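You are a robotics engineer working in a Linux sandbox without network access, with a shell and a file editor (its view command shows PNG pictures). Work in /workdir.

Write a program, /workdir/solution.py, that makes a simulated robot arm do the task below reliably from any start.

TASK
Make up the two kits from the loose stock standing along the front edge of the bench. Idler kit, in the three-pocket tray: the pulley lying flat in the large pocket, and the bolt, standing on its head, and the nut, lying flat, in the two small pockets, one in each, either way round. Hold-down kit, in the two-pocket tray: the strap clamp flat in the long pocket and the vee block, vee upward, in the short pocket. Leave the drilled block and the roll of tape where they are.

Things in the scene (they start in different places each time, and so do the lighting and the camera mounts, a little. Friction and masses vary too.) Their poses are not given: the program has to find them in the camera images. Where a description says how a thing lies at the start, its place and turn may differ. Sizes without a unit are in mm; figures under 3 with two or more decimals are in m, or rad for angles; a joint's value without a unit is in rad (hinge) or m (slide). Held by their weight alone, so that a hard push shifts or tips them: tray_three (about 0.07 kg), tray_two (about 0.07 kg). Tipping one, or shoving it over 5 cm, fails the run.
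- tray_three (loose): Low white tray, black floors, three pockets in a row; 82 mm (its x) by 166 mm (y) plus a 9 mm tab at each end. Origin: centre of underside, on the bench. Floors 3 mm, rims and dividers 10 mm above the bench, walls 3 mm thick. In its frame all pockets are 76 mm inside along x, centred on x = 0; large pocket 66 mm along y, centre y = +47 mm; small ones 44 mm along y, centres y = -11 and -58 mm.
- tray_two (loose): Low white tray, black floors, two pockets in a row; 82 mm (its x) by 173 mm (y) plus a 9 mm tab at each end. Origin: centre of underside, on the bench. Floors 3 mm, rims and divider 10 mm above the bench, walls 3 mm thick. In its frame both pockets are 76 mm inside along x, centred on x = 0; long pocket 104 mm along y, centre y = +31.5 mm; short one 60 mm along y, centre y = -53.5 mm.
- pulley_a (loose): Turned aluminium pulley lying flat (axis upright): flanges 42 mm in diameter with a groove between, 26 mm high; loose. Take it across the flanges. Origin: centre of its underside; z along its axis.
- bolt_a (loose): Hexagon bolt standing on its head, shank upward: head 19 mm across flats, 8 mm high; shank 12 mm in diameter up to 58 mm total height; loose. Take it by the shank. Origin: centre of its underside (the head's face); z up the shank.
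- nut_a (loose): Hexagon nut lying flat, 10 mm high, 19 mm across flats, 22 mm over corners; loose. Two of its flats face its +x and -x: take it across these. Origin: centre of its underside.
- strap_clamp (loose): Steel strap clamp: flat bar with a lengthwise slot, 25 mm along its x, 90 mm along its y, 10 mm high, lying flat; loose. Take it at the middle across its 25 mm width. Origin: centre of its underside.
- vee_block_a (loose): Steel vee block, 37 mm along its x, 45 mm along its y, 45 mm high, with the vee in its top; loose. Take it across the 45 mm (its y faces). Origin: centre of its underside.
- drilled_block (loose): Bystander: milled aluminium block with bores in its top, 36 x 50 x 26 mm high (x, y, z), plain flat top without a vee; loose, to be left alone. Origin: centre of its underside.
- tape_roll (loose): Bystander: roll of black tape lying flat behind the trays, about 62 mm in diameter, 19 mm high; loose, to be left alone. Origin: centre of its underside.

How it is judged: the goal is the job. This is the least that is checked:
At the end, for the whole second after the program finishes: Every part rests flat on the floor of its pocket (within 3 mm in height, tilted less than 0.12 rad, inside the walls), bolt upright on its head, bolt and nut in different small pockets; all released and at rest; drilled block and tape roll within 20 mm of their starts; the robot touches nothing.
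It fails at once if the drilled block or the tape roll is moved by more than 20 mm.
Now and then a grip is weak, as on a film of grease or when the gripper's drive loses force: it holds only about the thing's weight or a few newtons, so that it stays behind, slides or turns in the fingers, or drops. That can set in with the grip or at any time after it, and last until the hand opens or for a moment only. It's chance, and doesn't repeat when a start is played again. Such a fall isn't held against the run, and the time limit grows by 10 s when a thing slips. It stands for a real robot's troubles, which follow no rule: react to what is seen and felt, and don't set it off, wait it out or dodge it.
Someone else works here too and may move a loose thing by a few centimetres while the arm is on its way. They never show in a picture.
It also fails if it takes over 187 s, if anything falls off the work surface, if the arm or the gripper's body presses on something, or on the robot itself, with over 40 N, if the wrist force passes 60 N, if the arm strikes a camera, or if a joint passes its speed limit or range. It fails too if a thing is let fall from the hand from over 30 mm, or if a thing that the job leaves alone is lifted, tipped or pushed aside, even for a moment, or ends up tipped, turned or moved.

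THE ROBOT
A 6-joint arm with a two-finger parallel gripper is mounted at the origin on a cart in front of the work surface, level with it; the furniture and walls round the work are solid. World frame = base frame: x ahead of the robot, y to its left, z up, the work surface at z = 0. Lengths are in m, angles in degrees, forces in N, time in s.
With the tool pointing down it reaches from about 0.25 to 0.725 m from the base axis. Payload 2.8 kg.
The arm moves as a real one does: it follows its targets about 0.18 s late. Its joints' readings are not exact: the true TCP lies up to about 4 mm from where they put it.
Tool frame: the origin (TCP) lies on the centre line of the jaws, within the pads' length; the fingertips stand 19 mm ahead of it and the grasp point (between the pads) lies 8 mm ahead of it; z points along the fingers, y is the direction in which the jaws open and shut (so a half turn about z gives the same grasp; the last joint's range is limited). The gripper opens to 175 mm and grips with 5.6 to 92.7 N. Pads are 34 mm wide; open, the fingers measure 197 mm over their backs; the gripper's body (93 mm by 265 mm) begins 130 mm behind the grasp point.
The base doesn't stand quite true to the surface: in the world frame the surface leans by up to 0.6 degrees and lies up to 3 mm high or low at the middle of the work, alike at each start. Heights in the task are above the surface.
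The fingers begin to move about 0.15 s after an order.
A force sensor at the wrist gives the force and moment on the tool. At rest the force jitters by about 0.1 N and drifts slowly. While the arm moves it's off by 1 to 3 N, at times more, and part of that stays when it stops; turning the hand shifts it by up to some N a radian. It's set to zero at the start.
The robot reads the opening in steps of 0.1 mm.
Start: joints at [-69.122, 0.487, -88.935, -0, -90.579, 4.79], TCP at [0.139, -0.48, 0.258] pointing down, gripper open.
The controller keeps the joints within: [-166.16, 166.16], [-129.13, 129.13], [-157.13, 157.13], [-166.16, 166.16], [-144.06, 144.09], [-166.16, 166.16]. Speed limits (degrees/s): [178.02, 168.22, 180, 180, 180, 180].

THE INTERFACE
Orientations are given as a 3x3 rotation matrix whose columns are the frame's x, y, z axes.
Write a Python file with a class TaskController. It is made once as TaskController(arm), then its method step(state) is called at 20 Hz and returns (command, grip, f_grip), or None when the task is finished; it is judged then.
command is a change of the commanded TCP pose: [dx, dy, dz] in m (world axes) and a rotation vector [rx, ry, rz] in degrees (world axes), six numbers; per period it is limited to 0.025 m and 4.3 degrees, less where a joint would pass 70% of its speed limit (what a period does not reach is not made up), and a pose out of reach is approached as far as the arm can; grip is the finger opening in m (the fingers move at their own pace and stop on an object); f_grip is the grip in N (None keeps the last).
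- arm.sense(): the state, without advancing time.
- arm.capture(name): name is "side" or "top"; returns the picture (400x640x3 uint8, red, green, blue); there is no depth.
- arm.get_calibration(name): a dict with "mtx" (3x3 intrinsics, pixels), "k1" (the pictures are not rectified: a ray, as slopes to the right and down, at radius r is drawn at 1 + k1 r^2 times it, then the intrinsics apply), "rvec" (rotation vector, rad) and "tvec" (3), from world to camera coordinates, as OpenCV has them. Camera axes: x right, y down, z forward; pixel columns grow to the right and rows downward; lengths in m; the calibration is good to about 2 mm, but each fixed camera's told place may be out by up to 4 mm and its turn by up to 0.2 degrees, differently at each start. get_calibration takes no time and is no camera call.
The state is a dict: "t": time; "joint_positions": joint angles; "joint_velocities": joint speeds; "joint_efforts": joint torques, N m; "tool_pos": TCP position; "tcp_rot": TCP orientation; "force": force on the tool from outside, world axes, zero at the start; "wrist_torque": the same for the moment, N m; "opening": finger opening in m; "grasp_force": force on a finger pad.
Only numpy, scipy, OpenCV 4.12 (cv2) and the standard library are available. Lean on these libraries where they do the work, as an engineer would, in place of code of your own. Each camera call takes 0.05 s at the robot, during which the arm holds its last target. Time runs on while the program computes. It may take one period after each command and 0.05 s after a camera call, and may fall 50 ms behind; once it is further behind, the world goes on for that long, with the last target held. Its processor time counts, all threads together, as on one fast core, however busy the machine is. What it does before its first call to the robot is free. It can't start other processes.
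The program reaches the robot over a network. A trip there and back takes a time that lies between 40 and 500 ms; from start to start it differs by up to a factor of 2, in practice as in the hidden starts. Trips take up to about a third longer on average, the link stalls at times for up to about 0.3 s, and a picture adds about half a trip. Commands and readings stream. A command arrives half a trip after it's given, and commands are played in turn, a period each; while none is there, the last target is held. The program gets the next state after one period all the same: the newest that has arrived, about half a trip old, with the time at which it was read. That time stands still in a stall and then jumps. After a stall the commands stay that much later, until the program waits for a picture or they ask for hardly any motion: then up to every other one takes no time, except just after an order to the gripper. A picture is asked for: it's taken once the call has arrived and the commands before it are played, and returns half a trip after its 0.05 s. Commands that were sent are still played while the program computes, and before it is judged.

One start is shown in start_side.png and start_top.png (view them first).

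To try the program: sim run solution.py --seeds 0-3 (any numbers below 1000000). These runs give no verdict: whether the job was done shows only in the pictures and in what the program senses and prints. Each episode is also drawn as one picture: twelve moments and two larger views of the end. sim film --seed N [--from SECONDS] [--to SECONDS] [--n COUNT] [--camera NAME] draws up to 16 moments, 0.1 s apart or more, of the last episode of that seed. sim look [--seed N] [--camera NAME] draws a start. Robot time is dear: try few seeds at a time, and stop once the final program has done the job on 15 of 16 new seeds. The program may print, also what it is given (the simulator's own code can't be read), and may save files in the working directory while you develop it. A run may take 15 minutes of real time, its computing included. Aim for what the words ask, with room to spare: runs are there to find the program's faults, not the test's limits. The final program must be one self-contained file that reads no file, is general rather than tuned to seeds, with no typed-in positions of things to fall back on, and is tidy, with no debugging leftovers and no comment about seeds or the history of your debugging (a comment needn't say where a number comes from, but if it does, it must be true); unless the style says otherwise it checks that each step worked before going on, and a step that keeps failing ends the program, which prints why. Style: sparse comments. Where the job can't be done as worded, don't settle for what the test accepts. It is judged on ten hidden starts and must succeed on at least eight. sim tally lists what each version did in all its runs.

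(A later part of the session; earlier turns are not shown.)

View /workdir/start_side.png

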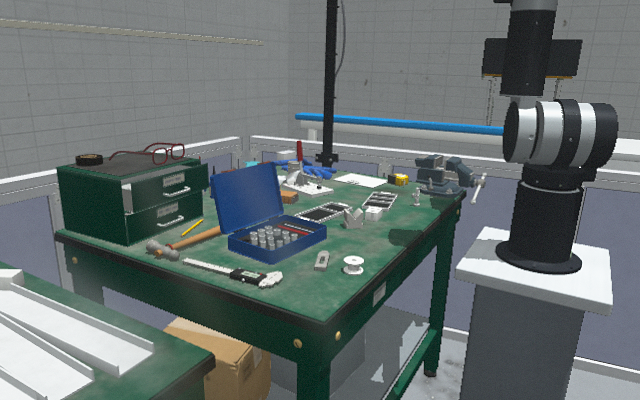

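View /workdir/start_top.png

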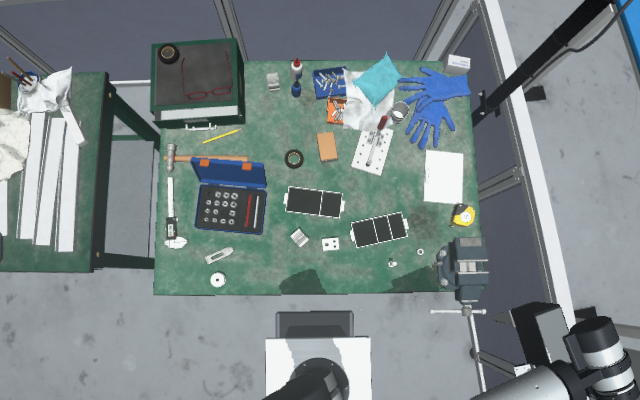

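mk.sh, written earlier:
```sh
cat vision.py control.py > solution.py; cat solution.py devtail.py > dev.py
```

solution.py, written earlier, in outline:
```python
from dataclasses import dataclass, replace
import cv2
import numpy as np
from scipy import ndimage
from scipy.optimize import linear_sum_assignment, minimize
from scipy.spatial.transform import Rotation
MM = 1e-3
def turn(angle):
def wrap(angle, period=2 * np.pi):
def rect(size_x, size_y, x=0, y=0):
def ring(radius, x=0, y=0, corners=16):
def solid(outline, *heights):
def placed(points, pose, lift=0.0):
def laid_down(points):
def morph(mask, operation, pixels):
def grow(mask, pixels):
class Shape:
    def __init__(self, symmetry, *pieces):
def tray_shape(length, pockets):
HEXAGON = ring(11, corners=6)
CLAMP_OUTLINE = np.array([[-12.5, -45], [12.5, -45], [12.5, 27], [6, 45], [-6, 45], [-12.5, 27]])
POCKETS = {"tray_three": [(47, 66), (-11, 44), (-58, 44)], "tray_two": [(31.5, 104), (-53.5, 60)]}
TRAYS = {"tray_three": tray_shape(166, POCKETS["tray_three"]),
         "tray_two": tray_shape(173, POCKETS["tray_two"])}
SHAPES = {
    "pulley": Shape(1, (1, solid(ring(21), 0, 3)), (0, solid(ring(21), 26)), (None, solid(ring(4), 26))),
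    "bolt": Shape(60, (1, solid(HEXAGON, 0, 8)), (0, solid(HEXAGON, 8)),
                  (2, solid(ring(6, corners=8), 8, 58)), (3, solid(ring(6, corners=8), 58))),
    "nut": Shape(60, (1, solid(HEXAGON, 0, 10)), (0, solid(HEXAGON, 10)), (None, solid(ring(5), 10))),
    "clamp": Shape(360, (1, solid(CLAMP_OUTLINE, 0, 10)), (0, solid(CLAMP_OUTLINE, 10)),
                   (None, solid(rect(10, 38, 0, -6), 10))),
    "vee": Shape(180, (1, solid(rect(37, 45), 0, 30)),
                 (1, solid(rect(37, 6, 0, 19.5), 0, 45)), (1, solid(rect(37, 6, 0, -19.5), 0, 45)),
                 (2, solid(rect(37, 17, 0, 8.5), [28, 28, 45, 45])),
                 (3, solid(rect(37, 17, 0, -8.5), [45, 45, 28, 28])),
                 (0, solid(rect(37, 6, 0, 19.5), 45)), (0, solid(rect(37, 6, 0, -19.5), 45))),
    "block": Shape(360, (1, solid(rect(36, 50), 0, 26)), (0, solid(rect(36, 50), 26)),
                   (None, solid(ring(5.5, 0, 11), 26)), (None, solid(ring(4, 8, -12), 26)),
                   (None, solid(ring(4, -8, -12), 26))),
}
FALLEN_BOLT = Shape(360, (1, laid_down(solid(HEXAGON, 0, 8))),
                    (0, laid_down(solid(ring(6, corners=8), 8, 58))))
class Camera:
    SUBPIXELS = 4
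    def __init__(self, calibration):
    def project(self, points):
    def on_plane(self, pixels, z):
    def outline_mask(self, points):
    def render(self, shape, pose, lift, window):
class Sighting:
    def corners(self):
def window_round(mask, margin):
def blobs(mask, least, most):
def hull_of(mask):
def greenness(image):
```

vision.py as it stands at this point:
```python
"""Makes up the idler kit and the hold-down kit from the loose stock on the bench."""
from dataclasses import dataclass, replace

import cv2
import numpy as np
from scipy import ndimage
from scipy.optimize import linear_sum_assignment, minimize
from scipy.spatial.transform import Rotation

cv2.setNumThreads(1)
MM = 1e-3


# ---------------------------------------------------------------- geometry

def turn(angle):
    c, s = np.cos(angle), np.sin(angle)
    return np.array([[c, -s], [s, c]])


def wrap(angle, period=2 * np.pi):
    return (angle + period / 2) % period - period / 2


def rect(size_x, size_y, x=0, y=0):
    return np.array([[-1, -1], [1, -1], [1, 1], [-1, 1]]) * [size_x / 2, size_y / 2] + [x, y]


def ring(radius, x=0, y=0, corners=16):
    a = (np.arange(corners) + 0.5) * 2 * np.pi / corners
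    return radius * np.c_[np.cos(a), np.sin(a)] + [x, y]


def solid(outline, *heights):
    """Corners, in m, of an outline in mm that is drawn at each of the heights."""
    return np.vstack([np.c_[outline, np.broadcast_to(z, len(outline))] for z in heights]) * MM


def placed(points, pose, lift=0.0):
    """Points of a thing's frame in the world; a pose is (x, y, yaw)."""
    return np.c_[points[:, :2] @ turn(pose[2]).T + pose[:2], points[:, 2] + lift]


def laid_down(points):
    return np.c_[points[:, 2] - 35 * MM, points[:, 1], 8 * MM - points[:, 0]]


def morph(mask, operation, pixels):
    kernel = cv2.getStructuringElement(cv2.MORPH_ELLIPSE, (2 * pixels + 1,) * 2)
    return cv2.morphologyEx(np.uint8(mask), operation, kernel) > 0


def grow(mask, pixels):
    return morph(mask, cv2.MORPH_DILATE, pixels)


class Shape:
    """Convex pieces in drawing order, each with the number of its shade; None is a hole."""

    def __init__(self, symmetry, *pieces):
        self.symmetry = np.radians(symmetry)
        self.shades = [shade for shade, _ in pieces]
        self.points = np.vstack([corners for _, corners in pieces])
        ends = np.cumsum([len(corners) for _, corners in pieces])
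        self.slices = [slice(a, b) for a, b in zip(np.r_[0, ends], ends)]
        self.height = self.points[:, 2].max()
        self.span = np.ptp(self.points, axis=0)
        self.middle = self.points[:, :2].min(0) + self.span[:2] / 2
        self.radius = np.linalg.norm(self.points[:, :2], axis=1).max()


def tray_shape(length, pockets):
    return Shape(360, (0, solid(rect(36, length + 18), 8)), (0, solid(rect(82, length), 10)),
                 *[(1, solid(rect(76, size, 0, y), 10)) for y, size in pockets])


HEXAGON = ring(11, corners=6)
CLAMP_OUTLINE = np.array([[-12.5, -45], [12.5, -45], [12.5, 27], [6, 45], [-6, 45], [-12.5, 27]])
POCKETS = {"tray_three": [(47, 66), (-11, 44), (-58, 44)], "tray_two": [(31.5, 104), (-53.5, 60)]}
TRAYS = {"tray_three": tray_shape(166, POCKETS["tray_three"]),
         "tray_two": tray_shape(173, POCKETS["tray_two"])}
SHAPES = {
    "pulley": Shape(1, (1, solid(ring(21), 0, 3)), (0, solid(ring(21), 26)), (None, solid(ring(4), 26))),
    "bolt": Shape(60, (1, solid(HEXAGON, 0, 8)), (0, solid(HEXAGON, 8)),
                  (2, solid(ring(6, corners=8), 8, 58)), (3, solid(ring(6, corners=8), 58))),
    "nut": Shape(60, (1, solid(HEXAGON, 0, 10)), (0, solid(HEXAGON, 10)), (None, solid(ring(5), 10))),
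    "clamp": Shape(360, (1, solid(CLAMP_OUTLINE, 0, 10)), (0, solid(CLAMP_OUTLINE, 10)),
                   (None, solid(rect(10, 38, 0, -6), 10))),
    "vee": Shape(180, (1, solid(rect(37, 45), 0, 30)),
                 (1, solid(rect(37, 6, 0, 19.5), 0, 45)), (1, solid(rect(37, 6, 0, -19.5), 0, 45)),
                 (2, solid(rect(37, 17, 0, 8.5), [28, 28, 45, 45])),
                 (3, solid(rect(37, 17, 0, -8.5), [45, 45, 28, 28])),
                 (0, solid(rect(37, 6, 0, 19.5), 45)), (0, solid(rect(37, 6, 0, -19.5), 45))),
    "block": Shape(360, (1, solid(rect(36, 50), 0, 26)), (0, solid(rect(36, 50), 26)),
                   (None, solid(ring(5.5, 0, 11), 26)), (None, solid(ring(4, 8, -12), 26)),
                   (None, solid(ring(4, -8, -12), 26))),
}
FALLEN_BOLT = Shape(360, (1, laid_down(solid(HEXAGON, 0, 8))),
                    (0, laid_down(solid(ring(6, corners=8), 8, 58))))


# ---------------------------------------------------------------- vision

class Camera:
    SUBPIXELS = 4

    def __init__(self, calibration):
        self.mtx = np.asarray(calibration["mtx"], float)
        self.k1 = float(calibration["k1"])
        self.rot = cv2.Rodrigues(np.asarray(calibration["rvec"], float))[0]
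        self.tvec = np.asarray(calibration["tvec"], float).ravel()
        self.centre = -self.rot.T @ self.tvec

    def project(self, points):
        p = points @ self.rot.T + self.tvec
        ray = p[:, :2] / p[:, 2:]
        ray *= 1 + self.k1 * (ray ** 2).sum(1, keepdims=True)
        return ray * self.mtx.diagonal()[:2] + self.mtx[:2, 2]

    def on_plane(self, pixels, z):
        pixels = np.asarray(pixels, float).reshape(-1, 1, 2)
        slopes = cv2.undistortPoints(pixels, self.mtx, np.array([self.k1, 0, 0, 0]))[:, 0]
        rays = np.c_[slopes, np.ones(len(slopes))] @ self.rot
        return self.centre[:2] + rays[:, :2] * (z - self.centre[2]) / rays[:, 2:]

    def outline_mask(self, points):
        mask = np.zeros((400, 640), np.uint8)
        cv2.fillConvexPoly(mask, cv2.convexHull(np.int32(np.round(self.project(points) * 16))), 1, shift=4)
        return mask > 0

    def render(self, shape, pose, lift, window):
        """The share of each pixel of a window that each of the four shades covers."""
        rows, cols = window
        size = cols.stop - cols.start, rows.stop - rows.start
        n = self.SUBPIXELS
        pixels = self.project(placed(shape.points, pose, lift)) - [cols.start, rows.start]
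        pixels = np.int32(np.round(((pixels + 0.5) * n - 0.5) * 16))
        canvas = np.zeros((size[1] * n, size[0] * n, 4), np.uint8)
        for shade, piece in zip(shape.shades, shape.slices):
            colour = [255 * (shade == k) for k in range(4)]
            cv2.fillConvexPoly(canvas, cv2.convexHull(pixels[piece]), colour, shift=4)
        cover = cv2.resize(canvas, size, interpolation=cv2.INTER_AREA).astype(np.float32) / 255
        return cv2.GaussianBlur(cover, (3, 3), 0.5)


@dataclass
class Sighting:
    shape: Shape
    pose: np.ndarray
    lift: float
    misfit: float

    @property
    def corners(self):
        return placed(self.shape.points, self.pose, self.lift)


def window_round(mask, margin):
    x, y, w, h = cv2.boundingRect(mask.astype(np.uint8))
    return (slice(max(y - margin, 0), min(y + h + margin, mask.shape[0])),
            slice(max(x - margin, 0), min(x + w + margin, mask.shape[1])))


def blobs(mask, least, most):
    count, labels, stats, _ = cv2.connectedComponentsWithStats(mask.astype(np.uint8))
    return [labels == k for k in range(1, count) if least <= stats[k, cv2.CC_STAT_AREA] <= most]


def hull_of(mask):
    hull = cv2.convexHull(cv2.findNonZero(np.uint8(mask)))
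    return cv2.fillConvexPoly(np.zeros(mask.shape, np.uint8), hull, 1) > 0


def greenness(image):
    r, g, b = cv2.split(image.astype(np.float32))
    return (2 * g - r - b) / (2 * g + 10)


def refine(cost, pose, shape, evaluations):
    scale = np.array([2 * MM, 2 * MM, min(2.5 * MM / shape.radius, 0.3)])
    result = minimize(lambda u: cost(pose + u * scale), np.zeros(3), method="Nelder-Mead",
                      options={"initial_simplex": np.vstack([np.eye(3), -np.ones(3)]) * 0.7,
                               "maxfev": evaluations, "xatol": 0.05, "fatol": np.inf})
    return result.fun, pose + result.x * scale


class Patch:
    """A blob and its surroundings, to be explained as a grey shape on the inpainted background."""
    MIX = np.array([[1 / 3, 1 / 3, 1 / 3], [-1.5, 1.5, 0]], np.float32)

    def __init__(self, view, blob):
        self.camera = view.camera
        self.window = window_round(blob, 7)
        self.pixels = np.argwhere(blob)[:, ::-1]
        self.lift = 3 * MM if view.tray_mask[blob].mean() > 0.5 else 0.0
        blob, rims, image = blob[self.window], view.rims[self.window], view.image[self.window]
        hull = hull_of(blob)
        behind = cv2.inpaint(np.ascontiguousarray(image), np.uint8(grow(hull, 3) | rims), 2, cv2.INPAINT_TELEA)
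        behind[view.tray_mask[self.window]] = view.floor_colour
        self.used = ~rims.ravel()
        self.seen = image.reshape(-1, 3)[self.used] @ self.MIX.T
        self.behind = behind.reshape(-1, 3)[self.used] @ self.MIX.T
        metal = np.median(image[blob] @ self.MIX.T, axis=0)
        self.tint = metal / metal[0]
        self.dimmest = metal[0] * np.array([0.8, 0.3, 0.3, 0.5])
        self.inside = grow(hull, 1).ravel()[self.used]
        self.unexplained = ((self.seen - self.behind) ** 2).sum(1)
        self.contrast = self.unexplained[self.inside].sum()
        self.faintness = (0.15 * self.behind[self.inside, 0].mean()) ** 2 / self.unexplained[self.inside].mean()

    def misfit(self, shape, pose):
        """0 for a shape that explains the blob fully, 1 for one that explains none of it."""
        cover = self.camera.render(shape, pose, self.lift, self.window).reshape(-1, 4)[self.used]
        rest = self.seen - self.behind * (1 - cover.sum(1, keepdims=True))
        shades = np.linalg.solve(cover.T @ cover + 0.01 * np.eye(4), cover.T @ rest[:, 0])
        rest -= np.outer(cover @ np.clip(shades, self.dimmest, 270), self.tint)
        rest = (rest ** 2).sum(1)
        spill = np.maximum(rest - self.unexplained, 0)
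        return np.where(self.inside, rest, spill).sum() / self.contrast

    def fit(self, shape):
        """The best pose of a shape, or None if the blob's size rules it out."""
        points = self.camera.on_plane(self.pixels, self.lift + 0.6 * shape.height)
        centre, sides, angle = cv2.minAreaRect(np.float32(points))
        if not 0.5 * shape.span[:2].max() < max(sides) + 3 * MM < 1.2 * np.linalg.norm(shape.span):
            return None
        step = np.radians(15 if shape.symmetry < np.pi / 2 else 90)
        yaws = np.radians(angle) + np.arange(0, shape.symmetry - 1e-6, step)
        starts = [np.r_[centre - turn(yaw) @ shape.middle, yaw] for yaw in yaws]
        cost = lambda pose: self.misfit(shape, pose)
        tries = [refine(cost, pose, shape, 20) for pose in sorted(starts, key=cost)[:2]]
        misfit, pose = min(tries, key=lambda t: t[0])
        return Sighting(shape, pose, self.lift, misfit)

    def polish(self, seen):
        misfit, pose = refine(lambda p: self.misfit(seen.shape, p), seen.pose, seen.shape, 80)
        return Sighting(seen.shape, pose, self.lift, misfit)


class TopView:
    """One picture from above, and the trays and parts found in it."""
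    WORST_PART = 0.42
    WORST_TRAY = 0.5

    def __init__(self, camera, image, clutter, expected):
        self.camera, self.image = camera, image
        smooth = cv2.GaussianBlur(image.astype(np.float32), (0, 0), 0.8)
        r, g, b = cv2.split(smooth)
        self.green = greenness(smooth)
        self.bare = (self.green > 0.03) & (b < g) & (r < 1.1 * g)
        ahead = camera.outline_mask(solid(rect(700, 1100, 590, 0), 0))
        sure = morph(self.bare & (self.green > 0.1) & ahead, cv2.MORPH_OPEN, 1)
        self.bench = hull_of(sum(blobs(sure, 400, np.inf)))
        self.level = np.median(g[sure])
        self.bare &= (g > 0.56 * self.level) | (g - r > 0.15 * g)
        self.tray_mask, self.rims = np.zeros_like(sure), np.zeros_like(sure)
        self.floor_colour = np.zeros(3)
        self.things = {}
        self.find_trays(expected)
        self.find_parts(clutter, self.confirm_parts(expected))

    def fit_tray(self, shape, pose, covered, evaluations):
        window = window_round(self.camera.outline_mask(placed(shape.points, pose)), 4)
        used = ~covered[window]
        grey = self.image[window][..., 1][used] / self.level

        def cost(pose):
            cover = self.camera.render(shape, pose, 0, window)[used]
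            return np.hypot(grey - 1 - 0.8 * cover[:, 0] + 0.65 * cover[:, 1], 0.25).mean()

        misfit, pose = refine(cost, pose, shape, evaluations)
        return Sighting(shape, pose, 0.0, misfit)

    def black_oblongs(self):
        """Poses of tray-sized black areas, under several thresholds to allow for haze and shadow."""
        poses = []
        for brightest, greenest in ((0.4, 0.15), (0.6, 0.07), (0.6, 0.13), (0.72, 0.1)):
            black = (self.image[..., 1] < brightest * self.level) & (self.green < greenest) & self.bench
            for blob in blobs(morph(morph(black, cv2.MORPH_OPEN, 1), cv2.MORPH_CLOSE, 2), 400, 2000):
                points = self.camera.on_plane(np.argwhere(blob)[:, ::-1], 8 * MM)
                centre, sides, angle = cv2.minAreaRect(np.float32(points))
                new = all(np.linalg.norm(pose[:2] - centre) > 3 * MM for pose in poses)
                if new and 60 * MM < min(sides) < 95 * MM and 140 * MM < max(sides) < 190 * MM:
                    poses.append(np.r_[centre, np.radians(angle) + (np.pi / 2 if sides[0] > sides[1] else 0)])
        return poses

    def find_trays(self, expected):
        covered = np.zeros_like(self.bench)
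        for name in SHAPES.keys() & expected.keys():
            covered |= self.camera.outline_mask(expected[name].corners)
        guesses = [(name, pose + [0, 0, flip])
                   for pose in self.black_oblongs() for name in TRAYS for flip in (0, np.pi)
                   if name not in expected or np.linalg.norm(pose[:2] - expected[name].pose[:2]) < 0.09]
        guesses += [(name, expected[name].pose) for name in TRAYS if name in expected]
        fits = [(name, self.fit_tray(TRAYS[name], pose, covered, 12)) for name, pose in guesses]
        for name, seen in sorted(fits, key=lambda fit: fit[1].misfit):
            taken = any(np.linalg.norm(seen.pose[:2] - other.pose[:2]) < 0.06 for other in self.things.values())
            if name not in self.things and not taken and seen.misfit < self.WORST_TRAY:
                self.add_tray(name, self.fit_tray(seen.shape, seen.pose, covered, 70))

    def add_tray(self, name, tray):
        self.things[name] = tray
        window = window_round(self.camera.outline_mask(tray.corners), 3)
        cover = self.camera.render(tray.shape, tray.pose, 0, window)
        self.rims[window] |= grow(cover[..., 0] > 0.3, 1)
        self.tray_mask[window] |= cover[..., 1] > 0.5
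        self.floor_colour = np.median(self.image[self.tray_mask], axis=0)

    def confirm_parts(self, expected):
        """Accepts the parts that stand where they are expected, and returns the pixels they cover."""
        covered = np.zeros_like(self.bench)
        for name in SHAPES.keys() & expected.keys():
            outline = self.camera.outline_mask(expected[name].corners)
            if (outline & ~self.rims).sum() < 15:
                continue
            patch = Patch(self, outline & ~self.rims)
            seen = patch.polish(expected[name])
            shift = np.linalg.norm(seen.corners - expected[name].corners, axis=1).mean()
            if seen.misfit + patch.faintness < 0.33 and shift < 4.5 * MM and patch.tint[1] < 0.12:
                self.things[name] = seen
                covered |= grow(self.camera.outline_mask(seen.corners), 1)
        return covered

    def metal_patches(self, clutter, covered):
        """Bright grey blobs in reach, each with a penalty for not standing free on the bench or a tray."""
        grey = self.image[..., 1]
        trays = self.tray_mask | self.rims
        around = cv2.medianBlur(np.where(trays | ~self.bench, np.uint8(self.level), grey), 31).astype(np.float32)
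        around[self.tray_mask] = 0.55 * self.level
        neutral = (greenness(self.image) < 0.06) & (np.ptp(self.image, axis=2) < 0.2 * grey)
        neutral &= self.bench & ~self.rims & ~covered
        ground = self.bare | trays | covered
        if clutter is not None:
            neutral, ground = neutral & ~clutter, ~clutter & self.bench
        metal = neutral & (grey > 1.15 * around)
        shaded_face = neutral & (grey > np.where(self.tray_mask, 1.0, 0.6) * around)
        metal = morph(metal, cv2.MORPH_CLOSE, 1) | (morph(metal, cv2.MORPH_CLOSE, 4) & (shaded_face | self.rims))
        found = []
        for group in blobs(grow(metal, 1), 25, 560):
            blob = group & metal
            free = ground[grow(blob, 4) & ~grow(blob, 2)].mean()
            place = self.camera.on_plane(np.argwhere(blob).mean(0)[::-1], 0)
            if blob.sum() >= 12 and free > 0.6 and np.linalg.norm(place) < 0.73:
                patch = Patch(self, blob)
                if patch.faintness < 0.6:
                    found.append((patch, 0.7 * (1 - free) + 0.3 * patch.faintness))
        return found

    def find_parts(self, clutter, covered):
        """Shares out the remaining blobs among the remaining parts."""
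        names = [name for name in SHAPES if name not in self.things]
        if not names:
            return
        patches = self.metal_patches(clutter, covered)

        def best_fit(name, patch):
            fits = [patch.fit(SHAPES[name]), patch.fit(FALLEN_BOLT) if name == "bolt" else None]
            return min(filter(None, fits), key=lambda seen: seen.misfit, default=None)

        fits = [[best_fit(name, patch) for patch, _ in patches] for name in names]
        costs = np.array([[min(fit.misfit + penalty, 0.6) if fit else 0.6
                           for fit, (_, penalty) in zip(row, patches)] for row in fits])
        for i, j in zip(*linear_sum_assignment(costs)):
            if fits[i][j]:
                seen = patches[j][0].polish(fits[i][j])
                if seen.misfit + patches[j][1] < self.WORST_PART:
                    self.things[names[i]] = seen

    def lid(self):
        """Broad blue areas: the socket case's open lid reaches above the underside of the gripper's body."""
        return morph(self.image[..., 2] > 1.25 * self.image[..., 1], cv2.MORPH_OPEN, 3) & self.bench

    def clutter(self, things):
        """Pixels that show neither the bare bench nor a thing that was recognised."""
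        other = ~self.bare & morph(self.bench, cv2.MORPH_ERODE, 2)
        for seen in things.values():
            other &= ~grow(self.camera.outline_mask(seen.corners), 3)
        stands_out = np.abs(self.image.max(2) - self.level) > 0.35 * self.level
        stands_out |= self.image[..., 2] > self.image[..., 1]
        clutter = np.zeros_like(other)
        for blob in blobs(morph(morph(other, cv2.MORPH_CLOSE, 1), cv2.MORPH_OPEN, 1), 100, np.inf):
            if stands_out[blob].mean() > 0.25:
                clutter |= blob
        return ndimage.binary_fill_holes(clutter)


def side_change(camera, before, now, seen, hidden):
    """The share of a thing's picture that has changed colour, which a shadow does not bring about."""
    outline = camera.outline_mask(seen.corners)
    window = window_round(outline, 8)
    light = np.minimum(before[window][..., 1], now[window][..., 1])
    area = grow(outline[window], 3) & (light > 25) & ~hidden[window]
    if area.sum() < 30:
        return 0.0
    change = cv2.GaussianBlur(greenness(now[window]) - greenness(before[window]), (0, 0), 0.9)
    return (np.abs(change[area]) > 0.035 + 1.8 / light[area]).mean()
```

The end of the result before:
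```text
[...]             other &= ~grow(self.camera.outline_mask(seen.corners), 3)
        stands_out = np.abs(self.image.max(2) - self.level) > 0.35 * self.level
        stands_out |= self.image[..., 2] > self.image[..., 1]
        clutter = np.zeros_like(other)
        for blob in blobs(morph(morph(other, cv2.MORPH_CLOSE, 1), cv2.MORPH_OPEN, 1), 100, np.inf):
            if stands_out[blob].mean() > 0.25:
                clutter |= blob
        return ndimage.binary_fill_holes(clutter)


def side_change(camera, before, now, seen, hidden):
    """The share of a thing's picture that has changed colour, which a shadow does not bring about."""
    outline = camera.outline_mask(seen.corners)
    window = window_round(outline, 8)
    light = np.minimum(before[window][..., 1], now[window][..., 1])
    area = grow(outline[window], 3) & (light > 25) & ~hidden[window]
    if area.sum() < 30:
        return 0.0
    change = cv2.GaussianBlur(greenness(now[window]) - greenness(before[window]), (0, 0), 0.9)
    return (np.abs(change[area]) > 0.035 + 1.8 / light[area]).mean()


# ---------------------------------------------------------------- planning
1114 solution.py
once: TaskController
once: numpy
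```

```bash
cd /workdir; python3 - <<'E'
def rep(s,a,b):
    assert a in s,a
    return s.replace(a,b)
s=open('vision.py').read()
s=rep(s,'''        self.find_parts(clutter, self.confirm_parts(expected))
''','''        # The bolt is searched for afresh, since the head of a toppled one could pass for a standing bolt.
        self.find_parts(clutter, self.confirm_parts(expected, SHAPES.keys() - {"bolt"}))
        self.confirm_parts(expected, {"bolt"} - self.things.keys())
''')
s=rep(s,"def confirm_parts(self, expected):","def confirm_parts(self, expected, names):")
s=rep(s,"        for name in SHAPES.keys() & expected.keys():\n            outline","        for name in names & expected.keys():\n            outline")
s=rep(s,'''        cost = lambda pose: self.misfit(shape, pose)
''','''        cost = partial(self.misfit, shape)
''').replace("refine(lambda p: self.misfit(seen.shape, p), ","refine(partial(self.misfit, seen.shape), ").replace("dataclass, replace\n","dataclass, replace\nfrom functools import partial\n")
open('vision.py','w').write(s)
E
sh mk.sh; cat > fc.py <<'E'
import pickle,glob
from solution import *
from multiprocessing import Pool
def f(fn):
    d=pickle.load(open(fn,'rb')); cam=Camera(d['ctop']); v=TopView(cam,d['top'][0],None,{}); T=dict(v.things); bad=[]; n=0
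    w=TopView(cam,d['top'][0],v.clutter(T),T)
    if len(w.things)<8 or any(np.linalg.norm(w.things[k].pose[:2]-T[k].pose[:2])>.002 or w.things[k].shape is not T[k].shape for k in T): bad.append('retrack')
    for k,p in PARTS.items():
        t=T[p.tray]; c=t.pose[:2]+turn(t.pose[2])[:,1]*POCKETS[p.tray][p.pockets[0]][0]*MM
        H=[('pocket',np.r_[c,t.pose[2]],FLOOR)]+[(f'shift{r}',T[k].pose+np.r_[turn(T[k].pose[2]+a)[:,0]*r*MM,0],0) for a in np.arange(4)*np.pi/2 for r in (15,25)]
        for tag,pose,lift in H:
            v.things={}; v.confirm_parts({k:replace(T[k],pose=pose,lift=lift)},{k}); n+=1
            if v.things: bad.append((k,tag,round(float(v.things[k].misfit),2)))
    return fn,n,bad
with Pool(4) as p: R=p.map(f,sorted(glob.glob('data2/*')))
print(sum(r[1] for r in R),[(r[0],r[2]) for r in R if r[2]])
E
OMP_NUM_THREADS=1 python3 fc.py
```

```text
2700 [('data2/q7822845.pkl', [('vee', 'shift25', 0.2)])]
```

```bash
cd /workdir && sh mk.sh && wc -l solution.py && (sim run solution.py --seeds 200-200 > o1 2>&1 & sim run solution.py --seeds 201-201 > o2 2>&1 & sim run solution.py --seeds 202-202 > o3 2>&1 & sim run solution.py --seeds 203-203 > o4 2>&1 & wait); cat o1 o2 o3 o4
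```

```bash
cd /workdir && cat control.py
```

```text
1117 solution.py
seed 200: ran (113.8 s, 2.23 s of it while the program computed)
  peaks (forces smoothed over 0.04 s; joint_speed as a share of its limit): {'wrist_N': 15.75, 'joint_speed': 0.49}
  printed:
      42.6 s  the pulley is in its pocket, 10.7 mm clear of the walls
      60.7 s  the clamp is in its pocket, 5.2 mm clear of the walls
      76.5 s  the vee is in its pocket, 10.9 mm clear of the walls
      94.3 s  the nut is in its pocket, 10.6 mm clear of the walls
     111.0 s  the bolt is in its pocket, 11.9 mm clear of the walls
     111.0 s  both kits are made up
seed 200 drawn, picture: /workdir/pics/film_103_200.png
1 run
seed 201: ran (130.67 s, 1.94 s of it while the program computed)
  peaks (forces smoothed over 0.04 s; joint_speed as a share of its limit): {'wrist_N': 14.95, 'joint_speed': 0.49}
  printed:
      14.5 s  pulley: it slipped out of the fingers
      40.1 s  pulley: the grip is weak
      59.0 s  the pulley is in its pocket, 10.6 mm clear of the walls
      77.9 s  the clamp is in its pocket, 5.7 mm clear of the walls
      93.9 s  the vee is in its pocket, 10.9 mm clear of the walls
     113.7 s  the nut is in its pocket, 11.0 mm clear of the walls
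     128.1 s  the bolt is in its pocket, 10.4 mm clear of the walls
     128.1 s  both kits are made up
seed 201 drawn, picture: /workdir/pics/film_106_201.png
1 run
seed 202: ran (113.22 s, 1.66 s of it while the program computed)
  peaks (forces smoothed over 0.04 s; joint_speed as a share of its limit): {'wrist_N': 15.47, 'joint_speed': 0.5}
  printed:
      44.6 s  the pulley is in its pocket, 9.7 mm clear of the walls
      61.9 s  the clamp is in its pocket, 5.7 mm clear of the walls
      79.9 s  the vee is in its pocket, 10.9 mm clear of the walls
      95.7 s  the nut is in its pocket, 11.0 mm clear of the walls
     110.5 s  the bolt is in its pocket, 11.0 mm clear of the walls
     110.5 s  both kits are made up
seed 202 drawn, picture: /workdir/pics/film_105_202.png
1 run
seed 203: ran (131.02 s, 2.41 s of it while the program computed)
  peaks (forces smoothed over 0.04 s; joint_speed as a share of its limit): {'wrist_N': 16.94, 'joint_speed': 0.49}; upsets: ['pulley_a was moved 23 mm at 4.0 s']
  printed:
       4.5 s  looking again for pulley
      18.6 s  pulley: the grip is weak
      58.8 s  the pulley is in its pocket, 12.1 mm clear of the walls
      80.0 s  the clamp is in its pocket, 5.6 mm clear of the walls
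      95.9 s  the vee is in its pocket, 10.8 mm clear of the walls
     111.6 s  the nut is in its pocket, 10.9 mm clear of the walls
     128.0 s  the bolt is in its pocket, 10.6 mm clear of the walls
     128.0 s  both kits are made up
seed 203 drawn, picture: /workdir/pics/film_104_203.png
1 run
```

```text


# ---------------------------------------------------------------- planning

TIP = 19 * MM
PAD = 34 * MM
FINGER = 11 * MM
FLOOR = 3 * MM
RIM = 10 * MM
CRUISE = 85 * MM
PARKED = 150 * MM
OVER_RIM = RIM + 3 * MM
OVER_LID = 30 * MM
WRIST_RANGE = np.radians(140)
WAY_IN = (0.28, -0.15), 0.17, -0.5
PARKS = [(0.27, 0.0), (0.15, 0.24), (0.17, -0.22)]


@dataclass(frozen=True)
class Part:
    tray: str
    pockets: tuple
    width: float
    tip_height: float
    yaws: tuple
    grip: float
    speed: float


ANY_YAW = tuple(range(0, 360, 15))
# The grips are light, so that a part slides in the fingers before it can press hard on anything.
PARTS = {
    "pulley": Part("tray_three", (0,), 42 * MM, 1.8 * MM, ANY_YAW, 10, 0.25),
    "clamp": Part("tray_two", (0,), 25 * MM, 2.2 * MM, (90, 270), 11, 0.25),
    "vee": Part("tray_two", (1,), 45 * MM, 16 * MM, (0, 180), 12, 0.25),
    "nut": Part("tray_three", (1, 2), 19 * MM, 2.2 * MM, tuple(range(30, 360, 60)), 10, 0.25),
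    "bolt": Part("tray_three", (2, 1), 12 * MM, 24 * MM, ANY_YAW, 10, 0.18),
}
BOLT_ON_ITS_SIDE = Part("tray_three", (), 12 * MM, 1.5 * MM, (0, 180), 16, 0.25)


def handling(name, seen):
    return BOLT_ON_ITS_SIDE if seen.shape is FALLEN_BOLT else PARTS[name]


def filled(size_x, size_y, x=0.0, y=0.0, step=3 * MM):
    xs, ys = (np.linspace(-s / 2, s / 2, int(s / step) + 2) for s in (size_x, size_y))
    return np.stack(np.meshgrid(xs + x, ys + y), -1).reshape(-1, 2)


def finger_prints(width, gap):
    """The ground that the fingers cover as they close a gap on either side of a thing."""
    return np.vstack([filled(PAD, gap + FINGER, 0, side * (width + gap + FINGER) / 2) for side in (-1, 1)])


BODY_PRINT = np.vstack([filled(0.093, 0.265, step=0.006), filled(0.04, 0.05, -0.066, step=0.006)])


def neutral_yaw(xy):
    """The yaw of the tool, pointing down, at which the last joint is in the middle of its range."""
    return np.arctan2(xy[1], xy[0]) + np.arcsin(0.042 / np.hypot(xy[0], xy[1]))


def usable_yaws(xy, yaws):
    middle = neutral_yaw(xy)
    return [middle + wrap(yaw - middle) for yaw in yaws if abs(wrap(yaw - middle)) < WRIST_RANGE]


class BenchMap:
    """The heights of what stands on the bench, on a grid."""
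    CELL = 2 * MM
    CORNER = np.array([0.1, -0.6])
    SIZE = 380, 600
    CLUTTER_HEIGHT = 55 * MM

    def __init__(self, camera, clutter, lid, bench):
        xy = np.indices(self.SIZE).reshape(2, -1).T * self.CELL + self.CORNER

        def grid_of(mask, z):
            pixels = camera.project(np.c_[xy, np.full(len(xy), z)]).reshape(*self.SIZE, 2)
            return cv2.remap(np.uint8(mask), np.float32(pixels), None, cv2.INTER_NEAREST) > 0

        self.clutter = grid_of(clutter, 0.0)
        lid = grid_of(lid, 0.16)
        self.lid_room = self.room(lid) - self.room(~lid)
        self.edge_room = self.room(~grid_of(bench, 0.0))
        self.clutter_room = self.room(self.clutter)
        self.draw({})

    def draw(self, things, without=None):
        self.heights = np.float32(self.clutter * self.CLUTTER_HEIGHT)
        self.parts = np.zeros(self.SIZE, bool)
        for name, seen in things.items():
            if name == without:
                continue
            layer = np.zeros_like(self.heights)
            cells = np.int32((seen.corners[:, 1::-1] - self.CORNER[::-1]) / self.CELL * 16)
            if name in TRAYS:
                for shade, piece in zip(seen.shape.shades, seen.shape.slices):
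                    cv2.fillConvexPoly(layer, cells[piece], FLOOR if shade else RIM, shift=4)
            else:
                cv2.fillConvexPoly(layer, cv2.convexHull(cells), seen.shape.height + seen.lift, shift=4)
                self.parts |= layer > 0
            self.heights = np.maximum(self.heights, layer)

    def room(self, occupied):
        return cv2.distanceTransform(np.uint8(~occupied), cv2.DIST_L2, 5) * self.CELL

    def at(self, grid, xy):
        cells = np.clip(np.round((xy - self.CORNER) / self.CELL).astype(int), 0, np.array(self.SIZE) - 1)
        return grid[cells[..., 0], cells[..., 1]]

    def highest_near(self, points, margin):
        disc = np.vstack([ring(margin * k, corners=32) for k in (0.3, 0.65, 1)])
        return float(self.at(self.heights, points[:, None] + disc).max())

    def crowding(self, xy, yaw):
        """By how much the gripper's body would come too near the lid."""
        return max(12 * MM - self.at(self.lid_room, BODY_PRINT @ turn(yaw).T + xy).min(), 0)

    def route(self, start, goal, radius, laden):
        """Waypoints, at most one turn, round the clutter, and the highest thing near the way."""
        vias = np.vstack([(start + goal) / 2, filled(0.35, 0.7, 0.47, 0, step=0.04)])
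        u = np.linspace(0, 1, 40)[:, None, None]
        paths = np.concatenate([start + (vias - start) * u, vias + (goal - vias) * u])
        steps = np.linalg.norm(np.gradient(paths, axis=0), axis=2)
        reach = np.linalg.norm(paths, axis=2)
        toll = 1 + 400 * np.maximum(radius + 0.03 - self.at(self.clutter_room, paths), 0)
        toll += 400 * (np.maximum(0.265 - reach, 0) + np.maximum(reach - 0.69, 0))
        if laden:
            toll += 600 * np.maximum(0.05 - self.at(self.edge_room, paths), 0)
            toll += 100 * np.maximum(radius + 0.02 - self.at(self.room(self.parts), paths), 0)
        costs = (steps * toll).sum(0)
        costs[1:] += 0.1
        best = costs.argmin()
        return ([vias[best], goal] if best else [goal]), self.highest_near(paths[:, best], radius + 0.015)


class LinearField:
    """Kalman estimate of quantities that vary linearly over the bench."""

    def __init__(self, count, offset_sd, slope_sd):
        self.count = count
        self.mean = np.zeros(3 * count)
        self.cov = np.diag(np.tile([offset_sd, slope_sd, slope_sd], count) ** 2)

    def basis(self, xy):
        return np.kron(np.eye(self.count), [1, xy[0] - 0.48, xy[1]])

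    def at(self, xy):
        return self.basis(xy) @ self.mean

    def sd(self, xy):
        basis = self.basis(xy)
        return np.sqrt(np.diag(basis @ self.cov @ basis.T).max())

    def update(self, basis, measured, noise_sd):
        """Takes in a measurement, unless it is an outlier."""
        surprise = measured - basis @ self.mean
        weight = np.linalg.inv(basis @ self.cov @ basis.T + noise_sd ** 2 * np.eye(len(basis)))
        if surprise @ weight @ surprise < 14:
            gain = self.cov @ basis.T @ weight
            self.mean += gain @ surprise
            self.cov -= gain @ basis @ self.cov


# ---------------------------------------------------------------- motion

class Setback(Exception):
    """A step went wrong in a way that another look and another try may mend."""


class Dropped(Setback):
    pass


class GiveUp(Exception):
    pass


def attitude(yaw, tilt):
    return Rotation.from_euler("ZXY", [yaw, np.pi, tilt])


class Hand:
    """Motions as generators that yield one command a period; a pose is (x, y, z, yaw, tilt)."""
    PERIOD = 0.05

    def __init__(self, state):
        self.state = state
        self.pose = np.zeros(5)
        self.adopt_reading()
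        self.opening, self.force = state["opening"], 20.0
        self.held_width = None

    def adopt_reading(self):
        """Takes the pose at which the arm rests for the commanded one."""
        self.rotation = Rotation.from_matrix(self.state["tcp_rot"])
        x_axis = self.state["tcp_rot"][:, 0]
        self.pose[:3] = self.state["tool_pos"]
        self.pose[3] += wrap(np.arctan2(x_axis[1], x_axis[0]) - self.pose[3])

    @property
    def push(self):
        return self.state["force"][2]

    def command(self, pose):
        rotation = attitude(*pose[3:])
        change = np.r_[pose[:3] - self.pose[:3], (rotation * self.rotation.inv()).as_rotvec(degrees=True)]
        self.pose, self.rotation = np.array(pose), rotation
        yield change
        if self.held_width is not None and self.state["opening"] < 0.67 * self.held_width:
            self.held_width = None
            raise Dropped("it slipped out of the fingers")

    def wait(self, seconds):
        for _ in range(round(seconds / self.PERIOD)):
            yield from self.command(self.pose)

    def move(self, xy=None, z=None, yaw=None, tilt=None, speed=0.35):
        start, goal = self.pose.copy(), self.pose.copy()
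        for index, value in ((slice(0, 2), xy), (2, z), (3, yaw), (4, tilt)):
            if value is not None:
                goal[index] = value
        way = np.linspace(start, goal, 21).T
        wrist_rate = 20 * np.abs(np.diff(neutral_yaw(way) - way[3])).max()
        seconds = max(np.linalg.norm((goal - start)[:3]) / speed,
                      np.linalg.norm((goal - start)[3:]) / np.radians(75), wrist_rate / np.radians(100))
        rates = np.convolve(np.ones(int(seconds / self.PERIOD) + 2), np.hanning(10)[1:-1])
        force = self.state["force"]
        for u in np.cumsum(rates) / rates.sum():
            yield from self.command(start + (goal - start) * u)
            if goal[2] < start[2] + 2 * MM and np.linalg.norm(self.state["force"] - force) > 35:
                yield from self.recoil()
                raise Setback("the hand met something on its way")

    def recoil(self):
        """Takes the target straight back to just above where the arm was stopped."""
        goal = np.r_[self.state["tool_pos"] + [0, 0, 3 * MM], self.pose[3:]]
        for pose in np.linspace(self.pose, goal, int(np.linalg.norm(goal - self.pose) / 0.015) + 2)[1:]:
            yield from self.command(pose)

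    def settle(self, unloaded=np.inf):
        """Waits until the arm rests at its target, or on something."""
        for _ in range(60):
            yield from self.command(self.pose)
            error = np.linalg.norm(self.state["tool_pos"] - self.pose[:3])
            turned = (Rotation.from_matrix(self.state["tcp_rot"]) * self.rotation.inv()).magnitude()
            arrived = error < 2.5 * MM or self.push - unloaded > 5
            if arrived and turned < 0.01 and np.abs(self.state["joint_velocities"]).max() < 1.0:
                return
        self.adopt_reading()
        raise Setback("the arm did not reach its target")

    def feel_down(self, lowest, unloaded, expected_below=np.inf):
        """Creeps down to a stop; returns its height and that of the first touch, or Nones if there is none.

        The target leads the newest reading by so little that the stiff arm cannot press hard,
        however late that reading is. Above expected_below only a lasting resistance counts.
        """
        give = np.linalg.norm(self.pose[:2]) / 5600  # m per N
        stuck, free = 0, self.state["tool_pos"][2]
        for _ in range(600):
            z, pose = self.state["tool_pos"][2], self.pose.copy()
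            target = max(z - 28 * give, min(z - 19 * give, expected_below))
            pose[2] = np.clip(target, pose[2] - 0.4 * MM, pose[2])
            free = z if self.push - unloaded < 1 else free
            touching = self.push - unloaded > 2.5
            stuck = stuck + 1 if touching and pose[2] > self.pose[2] - 0.02 * MM else 0
            if (touching and z < expected_below) or stuck > 14:
                pose[2] = z
                yield from self.command(pose)
                return z, free
            if z < lowest:
                return None, None
            yield from self.command(pose)
        raise Setback("the hand does not come down")

    def ease_off(self, height):
        """Rises a little from a contact, first by more, since the joints stick."""
        z, pose = self.pose[2], self.pose.copy()
        for lift in [height + 2.5 * MM] * 5 + [height] * 3:
            pose[2] = z + lift
            yield from self.command(pose)

    def ramp_fingers(self, opening, speed):
        count = int(abs(opening - self.opening) / speed / self.PERIOD) + 1
        for step in np.linspace(self.opening, opening, count + 1)[1:]:
            self.opening = step
            yield from self.command(self.pose)

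    def await_fingers(self):
        for _ in range(60):
            if abs(self.state["opening"] - self.opening) < 1 * MM:
                return
            yield from self.command(self.pose)

    def close(self, width, force):
        """Closes gently on a thing and returns the opening at which the fingers stop."""
        self.force = force
        yield from self.ramp_fingers(max(width - 6 * MM, 0.0), speed=0.06)
        self.opening = 0.0
        readings = {}
        for _ in range(50):
            yield from self.command(self.pose)
            readings[self.state["t"]] = self.state["opening"]
            recent = list(readings.values())[-5:]
            squeezing = self.state["grasp_force"] > 0.7 * force or len(readings) > 25
            if len(recent) == 5 and np.ptp(recent) < 0.25 * MM and (squeezing or recent[-1] < 2 * MM):
                break
        return self.state["opening"]

    def release(self, gap):
        self.held_width, self.opening = None, self.state["opening"]
        yield from self.ramp_fingers(self.opening + 2 * gap, speed=0.04)
        yield from self.await_fingers()

    def outline(self):
        """Corners of a box round the fingers."""
        across = (self.held_width or self.opening) + 2 * FINGER
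        box = solid(rect(PAD / MM + 12, across / MM + 12), -130, TIP / MM + 6)
        return self.rotation.apply(box) + self.pose[:3]


# ---------------------------------------------------------------- the job

@dataclass
class Grasp:
    """Where a part was seen and where the hand took it."""
    name: str
    seen: Sighting
    xy: np.ndarray
    yaw: float
    tip_height: float
    level: bool


class TaskController:
    TRIES = 5

    def __init__(self, arm):
        self.arm = arm
        self.top, self.side = (Camera(arm.get_calibration(name)) for name in ("top", "side"))
        self.hand = Hand(arm.sense())
        self.offset = LinearField(2, 4 * MM, 0.007)
        self.surface = LinearField(1, 3 * MM, 0.005)
        self.clutter = self.map = self.side_before = self.grasp = self.last_move = None
        self.things, self.unseen = {}, set()
        self.blocked_yaws = {name: [] for name in PARTS}
        self.job = self.run()

    def step(self, state):
        self.hand.state = state
        try:
            return next(self.job), self.hand.opening, self.hand.force
        except StopIteration:
            return None

    def say(self, text):
        print(f"{self.hand.state['t']:6.1f} s  {text}")

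    def run(self):
        try:
            self.look()
            self.hand.opening = 0.06
            yield from self.hand.move(*WAY_IN)
            if self.unseen:
                yield from self.survey()
            yield from self.make_kits()
            self.say("both kits are made up")
        except (GiveUp, Setback) as reason:
            self.say(f"stopped: {reason}")
        yield from self.hand.wait(0.3)

    def make_kits(self):
        tries = dict.fromkeys(PARTS, 0)
        rehearsals = 0
        while todo := [name for name in PARTS if not self.is_home(name)]:
< truncated lines 379-445 >
...e or where it stood."""
        hidden = self.side.outline_mask(self.hand.outline())
        if self.hand.held_width is not None:
            for seen in (self.grasp.seen, self.held_part(self.hand.pose[2] - TIP - self.grasp.tip_height)):
                hidden |= grow(self.side.outline_mask(seen.corners), 5)
        return self.arm.capture("side"), hidden

    def look_again_if_moved(self, look):
        """Checks the things round the hand in the side camera; if one seems moved, looks and returns True."""
        (before, hidden_before), (now, hidden) = self.side_before, self.side_view()
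        held = self.hand.held_width is not None and self.grasp.name
        near = {name: seen for name, seen in self.things.items() if name != held
                and np.linalg.norm(seen.pose[:2] - self.hand.pose[:2]) < seen.shape.radius + 0.08}
        moved = [name for name, seen in near.items()
                 if side_change(self.side, before, now, seen, hidden | hidden_before) > 0.07]
        if moved:
            self.say(f"looking again for {', '.join(moved)}")
            yield from look()
            if all(np.linalg.norm(self.things[name].pose[:2] - near[name].pose[:2]) < 2 * MM for name in moved):
                self.side_before = now, hidden
        return bool(moved)

    def clearances(self, name):
        """For each pocket that suits a part, how far inside its walls the part stands."""
        part = PARTS[name]
        tray = self.things[part.tray]
        corners = (self.things[name].corners[:, :2] - tray.pose[:2]) @ turn(tray.pose[2]) / MM
        return {k: ([38, size / 2] - np.abs(corners - [0, y])).min() * MM
                for k, (y, size) in enumerate(POCKETS[part.tray]) if k in part.pockets}

    def pocket_of(self, name):
        inside = [k for k, clearance in self.clearances(name).items() if clearance > 0.5 * MM]
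        return inside[0] if inside and self.things[name].shape is SHAPES[name] else None

    def is_home(self, name):
        pocket = self.pocket_of(name)
        return pocket is not None and not (name == "bolt" and pocket == self.pocket_of("nut"))

    def pocket_centre(self, name):
        """The centre of the emptiest pocket that suits a part."""
        part = PARTS[name]
        tray = self.things[part.tray]
        centres = [tray.pose[:2] + turn(tray.pose[2])[:, 1] * POCKETS[part.tray][k][0] * MM for k in part.pockets]
        area = filled(0.06, 0.034) @ turn(tray.pose[2]).T
        return min(centres, key=lambda xy: (self.map.at(self.map.heights, area + xy) > 1.1 * RIM).sum())

    # ---- moving about

    def for_arm(self, xy):
        return xy[:2] - self.offset.at(xy)

    def tcp_height(self, xy, tip_height):
        return self.surface.at(xy)[0] + tip_height + TIP

    def height_doubt(self, xy):
        return 0.7 * MM + 2.5 * self.surface.sd(xy)

    def rise(self, tip_height, speed=0.25):
        z = self.tcp_height(self.hand.pose, tip_height)
        if z > self.hand.pose[2] + 2 * MM:
            yield from self.hand.move(z=z, speed=speed)

    def follow(self, waypoints, z, yaw, speed):
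        lengths = np.linalg.norm(np.diff([self.hand.pose[:2], *waypoints], axis=0), axis=1) + 1e-6
        start = self.hand.pose.copy()
        for xy, u in zip(waypoints, np.cumsum(lengths) / lengths.sum()):
            height, heading = start[2:4] + ([z, yaw] - start[2:4]) * u
            heading = neutral_yaw(xy) + np.clip(heading - neutral_yaw(xy), -WRIST_RANGE - 0.1, WRIST_RANGE + 0.1)
            yield from self.hand.move(xy, height, heading, speed=speed)

    def travel(self, xy, yaw, tip_height=CRUISE):
        yield from self.rise(CRUISE)
        waypoints, _ = self.map.route(self.hand.pose[:2], xy, 0.05, laden=False)
        yield from self.follow(waypoints, self.tcp_height(xy, tip_height), yaw, 0.35)

    def carry(self, grasp, xy, yaw):
        """Carries a part high enough that it clears everything even if it slides down in the fingers."""
        part, shape = handling(grasp.name, grasp.seen), grasp.seen.shape
        radius = max(shape.radius, np.hypot(PAD / 2, part.width / 2 + FINGER))
        waypoints, highest = self.map.route(self.hand.pose[:2], xy, radius, laden=True)
        tip_height = max(highest, RIM) + shape.height + 10 * MM
        yield from self.rise(tip_height, speed=0.1)
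        yield from self.follow(waypoints, self.tcp_height(xy, tip_height), yaw, part.speed)

    def back_off(self, name):
        """Frees the hand; a part that is still held goes back to where it came from."""
        if self.hand.held_width is not None:
            try:
                yield from self.carry(self.grasp, self.grasp.xy, self.grasp.yaw)
                yield from self.set_down(self.grasp, self.grasp.seen.lift)
            except Dropped as reason:
                self.say(f"{name}: {reason}")
        if self.hand.opening == 0:
            yield from self.hand.release(4 * MM)
        self.last_move = None
        yield from self.rise(CRUISE + RIM, speed=0.15)
        if self.hand.pose[4]:
            yield from self.hand.move(tilt=0.0)

    # ---- picking and placing

    def on_rim(self, seen):
        hull = cv2.convexHull(np.float32(seen.corners[:, :2]))[:, 0]
        edges = np.linspace(hull, np.roll(hull, 1, axis=0), 30)
        return self.map.at(self.map.heights, edges).max() > FLOOR + 1 * MM

    def choose_grasp(self, name, high):
        """The yaw, the gap beside the part and the fingertip height that leave the fingers most room."""
        seen = self.things[name]
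        part, xy = handling(name, seen), seen.pose[:2]
        self.map.draw(self.things, without=name)
        enough = 9 * MM + 2 * self.offset.sd(xy)
        heights = [seen.lift + (OVER_RIM if high else part.tip_height)]
        if heights[0] < OVER_RIM and (self.on_rim(seen) or seen.shape.height > 2.5 * RIM):
            heights.append(OVER_RIM)
        if seen.shape.height > OVER_LID + 10 * MM:
            heights.append(OVER_LID)
        options = []
        for tip_height in heights:
            room = self.map.room(self.map.heights > max(tip_height - 2.5 * MM, FLOOR + 1 * MM))
            for yaw in usable_yaws(xy, seen.pose[2] + np.radians(part.yaws)):
                cost = 0.5 * MM * abs(yaw - np.pi / 4)
                cost += 0.6 * enough * (tip_height > heights[0])
                cost += 2 * self.map.crowding(xy, yaw) * (tip_height < OVER_LID)
                cost += 5 * MM * sum(abs(wrap(yaw - bad, np.pi)) < 0.4 for bad in self.blocked_yaws[name])
                for gap in np.arange(3, 26) * MM:
                    clear = min(self.map.at(room, finger_prints(part.width, gap) @ turn(yaw).T + xy).min(), gap)
                    merit = min(clear, enough) + 0.05 * clear - 0.01 * gap - cost
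                    options.append((merit, yaw, gap, tip_height))
        return max(options)[1:]

    def approach(self, name, high):
        """Brings the open hand over a part, making sure that things are still where they were seen."""
        for _ in range(4):
            seen = self.things[name]
            yaw, gap, tip_height = self.choose_grasp(name, high)
            self.hand.opening = handling(name, seen).width + 2 * gap
            yield from self.travel(self.for_arm(seen.pose), yaw)
            if not (yield from self.look_again_if_moved(self.survey)):
                yield from self.hand.settle()
                yield from self.hand.await_fingers()
                return gap, tip_height
        raise Setback("things do not stay where they were seen")

    def lower_fingers(self, name, gap, tip_height):
        """Goes down fast through what is surely free, and by feel through the rest."""
        hand, seen = self.hand, self.things[name]
        xy, top = hand.pose[:2].copy(), seen.lift + seen.shape.height
        margin, doubt = 1.5 * MM + 2 * self.offset.sd(xy), self.height_doubt(xy)
        prints = finger_prints(handling(name, seen).width, gap) @ turn(hand.pose[3]).T + seen.pose[:2]
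        beneath = max(self.map.highest_near(prints, margin), top if gap < margin else 0)
        yield from hand.move(z=self.tcp_height(xy, max(tip_height, beneath + doubt)), speed=0.12)
        if tip_height >= beneath + doubt:
            return
        yield from hand.settle()
        lowest = tip_height if tip_height > RIM else seen.lift - 2 * doubt
        z, _ = yield from hand.feel_down(self.tcp_height(xy, lowest), hand.push, self.tcp_height(xy, 2 * RIM))
        if z is not None:
            if z > self.tcp_height(xy, top - 3 * MM):
                self.blocked_yaws[name].append(hand.pose[3])
                raise Setback("a finger came down on something")
            if not seen.lift and not self.on_rim(seen) and z < self.tcp_height(xy, 5 * MM):
                self.surface.update(self.surface.basis(xy), z - TIP, 0.5 * MM)
            yield from hand.ease_off(min(tip_height - seen.lift, 2.2 * MM))

    def take_hold(self, part, level):
        width = yield from self.hand.close(part.width, part.grip)
        if not -2 * MM < width - part.width < (1.5 if level else 7) * MM:
            raise Setback(f"the fingers closed at {width / MM:.1f} mm")
        if self.hand.state["grasp_force"] < 0.6 * part.grip:
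            raise Setback("the grip is weak")
        self.hand.held_width = part.width

    def pick(self, name, high=False):
        hand = self.hand
        gap, tip_height = yield from self.approach(name, high)
        seen, xy = self.things[name], hand.pose[:2].copy()
        level = not self.on_rim(seen)
        yield from self.lower_fingers(name, gap, tip_height)
        yield from self.take_hold(handling(name, seen), level)
        tip_height = hand.state["tool_pos"][2] - self.tcp_height(xy, seen.lift)
        self.grasp = Grasp(name, seen, xy, hand.pose[3], tip_height, level)
        return self.grasp

    def set_down(self, grasp, floor):
        """Lowers a part until it rests, which rights it if it has slid or turned, and lets go."""
        hand = self.hand
        xy = hand.pose[:2].copy()
        doubt = self.height_doubt(xy)
        resting = self.tcp_height(xy, floor + grasp.tip_height)
        safe = max(resting + doubt + 1 * MM, self.tcp_height(xy, RIM + doubt if floor else 0.0))
        yield from hand.settle()
        unloaded = hand.push
        yield from hand.move(z=safe, speed=0.06)
        yield from hand.settle(unloaded)
        if abs(hand.push - unloaded) < 2:
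            unloaded = hand.push
        z, touch = yield from hand.feel_down(resting - doubt - RIM, unloaded, resting + doubt)
        if z is None:
            raise Setback("it met nothing to rest on")
        if grasp.level and abs(z - resting) < doubt and touch - z < 0.7 * MM:
            self.surface.update(self.surface.basis(xy), z - TIP - floor - grasp.tip_height, 1 * MM)
        if grasp.level and abs(z - resting) < doubt + 3 * MM:
            self.last_move = grasp, xy, hand.pose[3]
        self.things[grasp.name] = self.held_part(floor)
        yield from hand.wait(0.1)
        yield from hand.release(3 * MM if grasp.tip_height < RIM else 7 * MM)
        yield from hand.move(z=self.tcp_height(xy, floor + grasp.seen.shape.height + 4 * MM), speed=0.1)

    def rehearse(self, name):
        """Puts a part down in the clear, a quarter turn round, which reveals the offset between camera and arm."""
        grasp = yield from self.pick(name)
        spots = np.vstack([grasp.xy, filled(0.25, 0.76, 0.46, 0.02, step=0.01)])
        room = self.map.at(np.minimum(self.map.room(self.map.heights > 0), self.map.lid_room - 0.09), spots)
        costs = np.linalg.norm(spots - grasp.xy, axis=1) + 20 * np.maximum(0.062 - room, 0)
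        spot = spots[costs.argmin()]
        yaw = min(usable_yaws(spot, grasp.yaw + np.array([0.5, -0.5]) * np.pi), key=lambda y: abs(y - grasp.yaw))
        yield from self.carry(grasp, spot, yaw)
        yield from self.set_down(grasp, 0.0)

    def stand_bolt_up(self):
        """Lays the bolt down in the clear, takes it with the hand leaning one way and leans the hand the other."""
        hand = self.hand
        grasp = yield from self.pick("bolt")
        spots = filled(0.12, 0.24, 0.41, 0, step=0.01)
        room = self.map.room(self.map.heights > 0)
        tall_room = self.map.room(self.map.heights > 1.5 * RIM)
        rooms = [self.map.at(room, spots)] + [self.map.at(tall_room, spots + [0, y]) + 0.03 for y in (-0.14, 0.14)]
        spot = spots[np.min(rooms, axis=0).argmax()]
        yaw = np.copysign(np.pi / 2, grasp.yaw)
        yield from self.carry(grasp, spot, yaw)
        yield from self.set_down(grasp, 0.0)

        sense = np.sign(np.cos(grasp.yaw - grasp.seen.pose[2]))
        spot = spot + 6 * MM * sense * turn(yaw)[:, 0]
        corner = (TIP + PAD / 2) * np.sqrt(0.5) - TIP
        hand.opening = 32 * MM
        yield from hand.move(spot, tilt=-sense * np.radians(45))
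        yield from hand.move(z=self.tcp_height(spot, corner + self.height_doubt(spot) + 1 * MM), speed=0.06)
        yield from hand.settle()
        yield from hand.feel_down(self.tcp_height(spot, corner - 5 * MM), hand.push)
        yield from hand.ease_off(1 * MM)
        yield from self.take_hold(BOLT_ON_ITS_SIDE, level=False)
        upright = replace(grasp.seen, shape=SHAPES["bolt"], lift=0.0)
        self.grasp = Grasp("bolt", upright, spot, yaw, 41 * MM - TIP, level=False)
        yield from self.rise(50 * MM, speed=0.1)
        yield from hand.move(tilt=sense * np.radians(49))
        yield from self.set_down(self.grasp, 0.0)
        yield from self.back_off("bolt")

    def placing(self, name, skews):
        """The centre of a part's pocket, and the hand's yaw there: jaws across the tray, but for a skew."""
        self.map.draw(self.things, without=name)
        centre = self.pocket_centre(name)
        across = self.things[PARTS[name].tray].pose[2] + np.array([0.5, 1.5]) * np.pi
        options = [(200 * self.map.crowding(centre, yaw) + 3 * abs(skew) + 0.3 * abs(yaw - self.hand.pose[3]), yaw)
                   for skew in np.radians(skews) for yaw in usable_yaws(centre, across + skew)]
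        return centre, min(options)[1]

    def stow(self, name):
        # Held above the rim, the round pulley can go in at a yaw that keeps the gripper's body off the lid.
        high = name == "pulley" and self.map.crowding(*self.placing(name, [0])) > 4 * MM
        grasp = yield from self.pick(name, high=high)

        def look_past_part():
            yield from self.carry(grasp, np.array([0.335, 0.15 if centre[1] < 0.03 else -0.15]), 0.0)
            self.look()

        for _ in range(4):
            centre, yaw = self.placing(name, range(-40, 41, 10) if high else [0])
            yield from self.carry(grasp, self.for_arm(centre), yaw)
            if not (yield from self.look_again_if_moved(look_past_part)):
                return (yield from self.set_down(grasp, FLOOR))
        raise Setback("things do not stay where they were seen")
```

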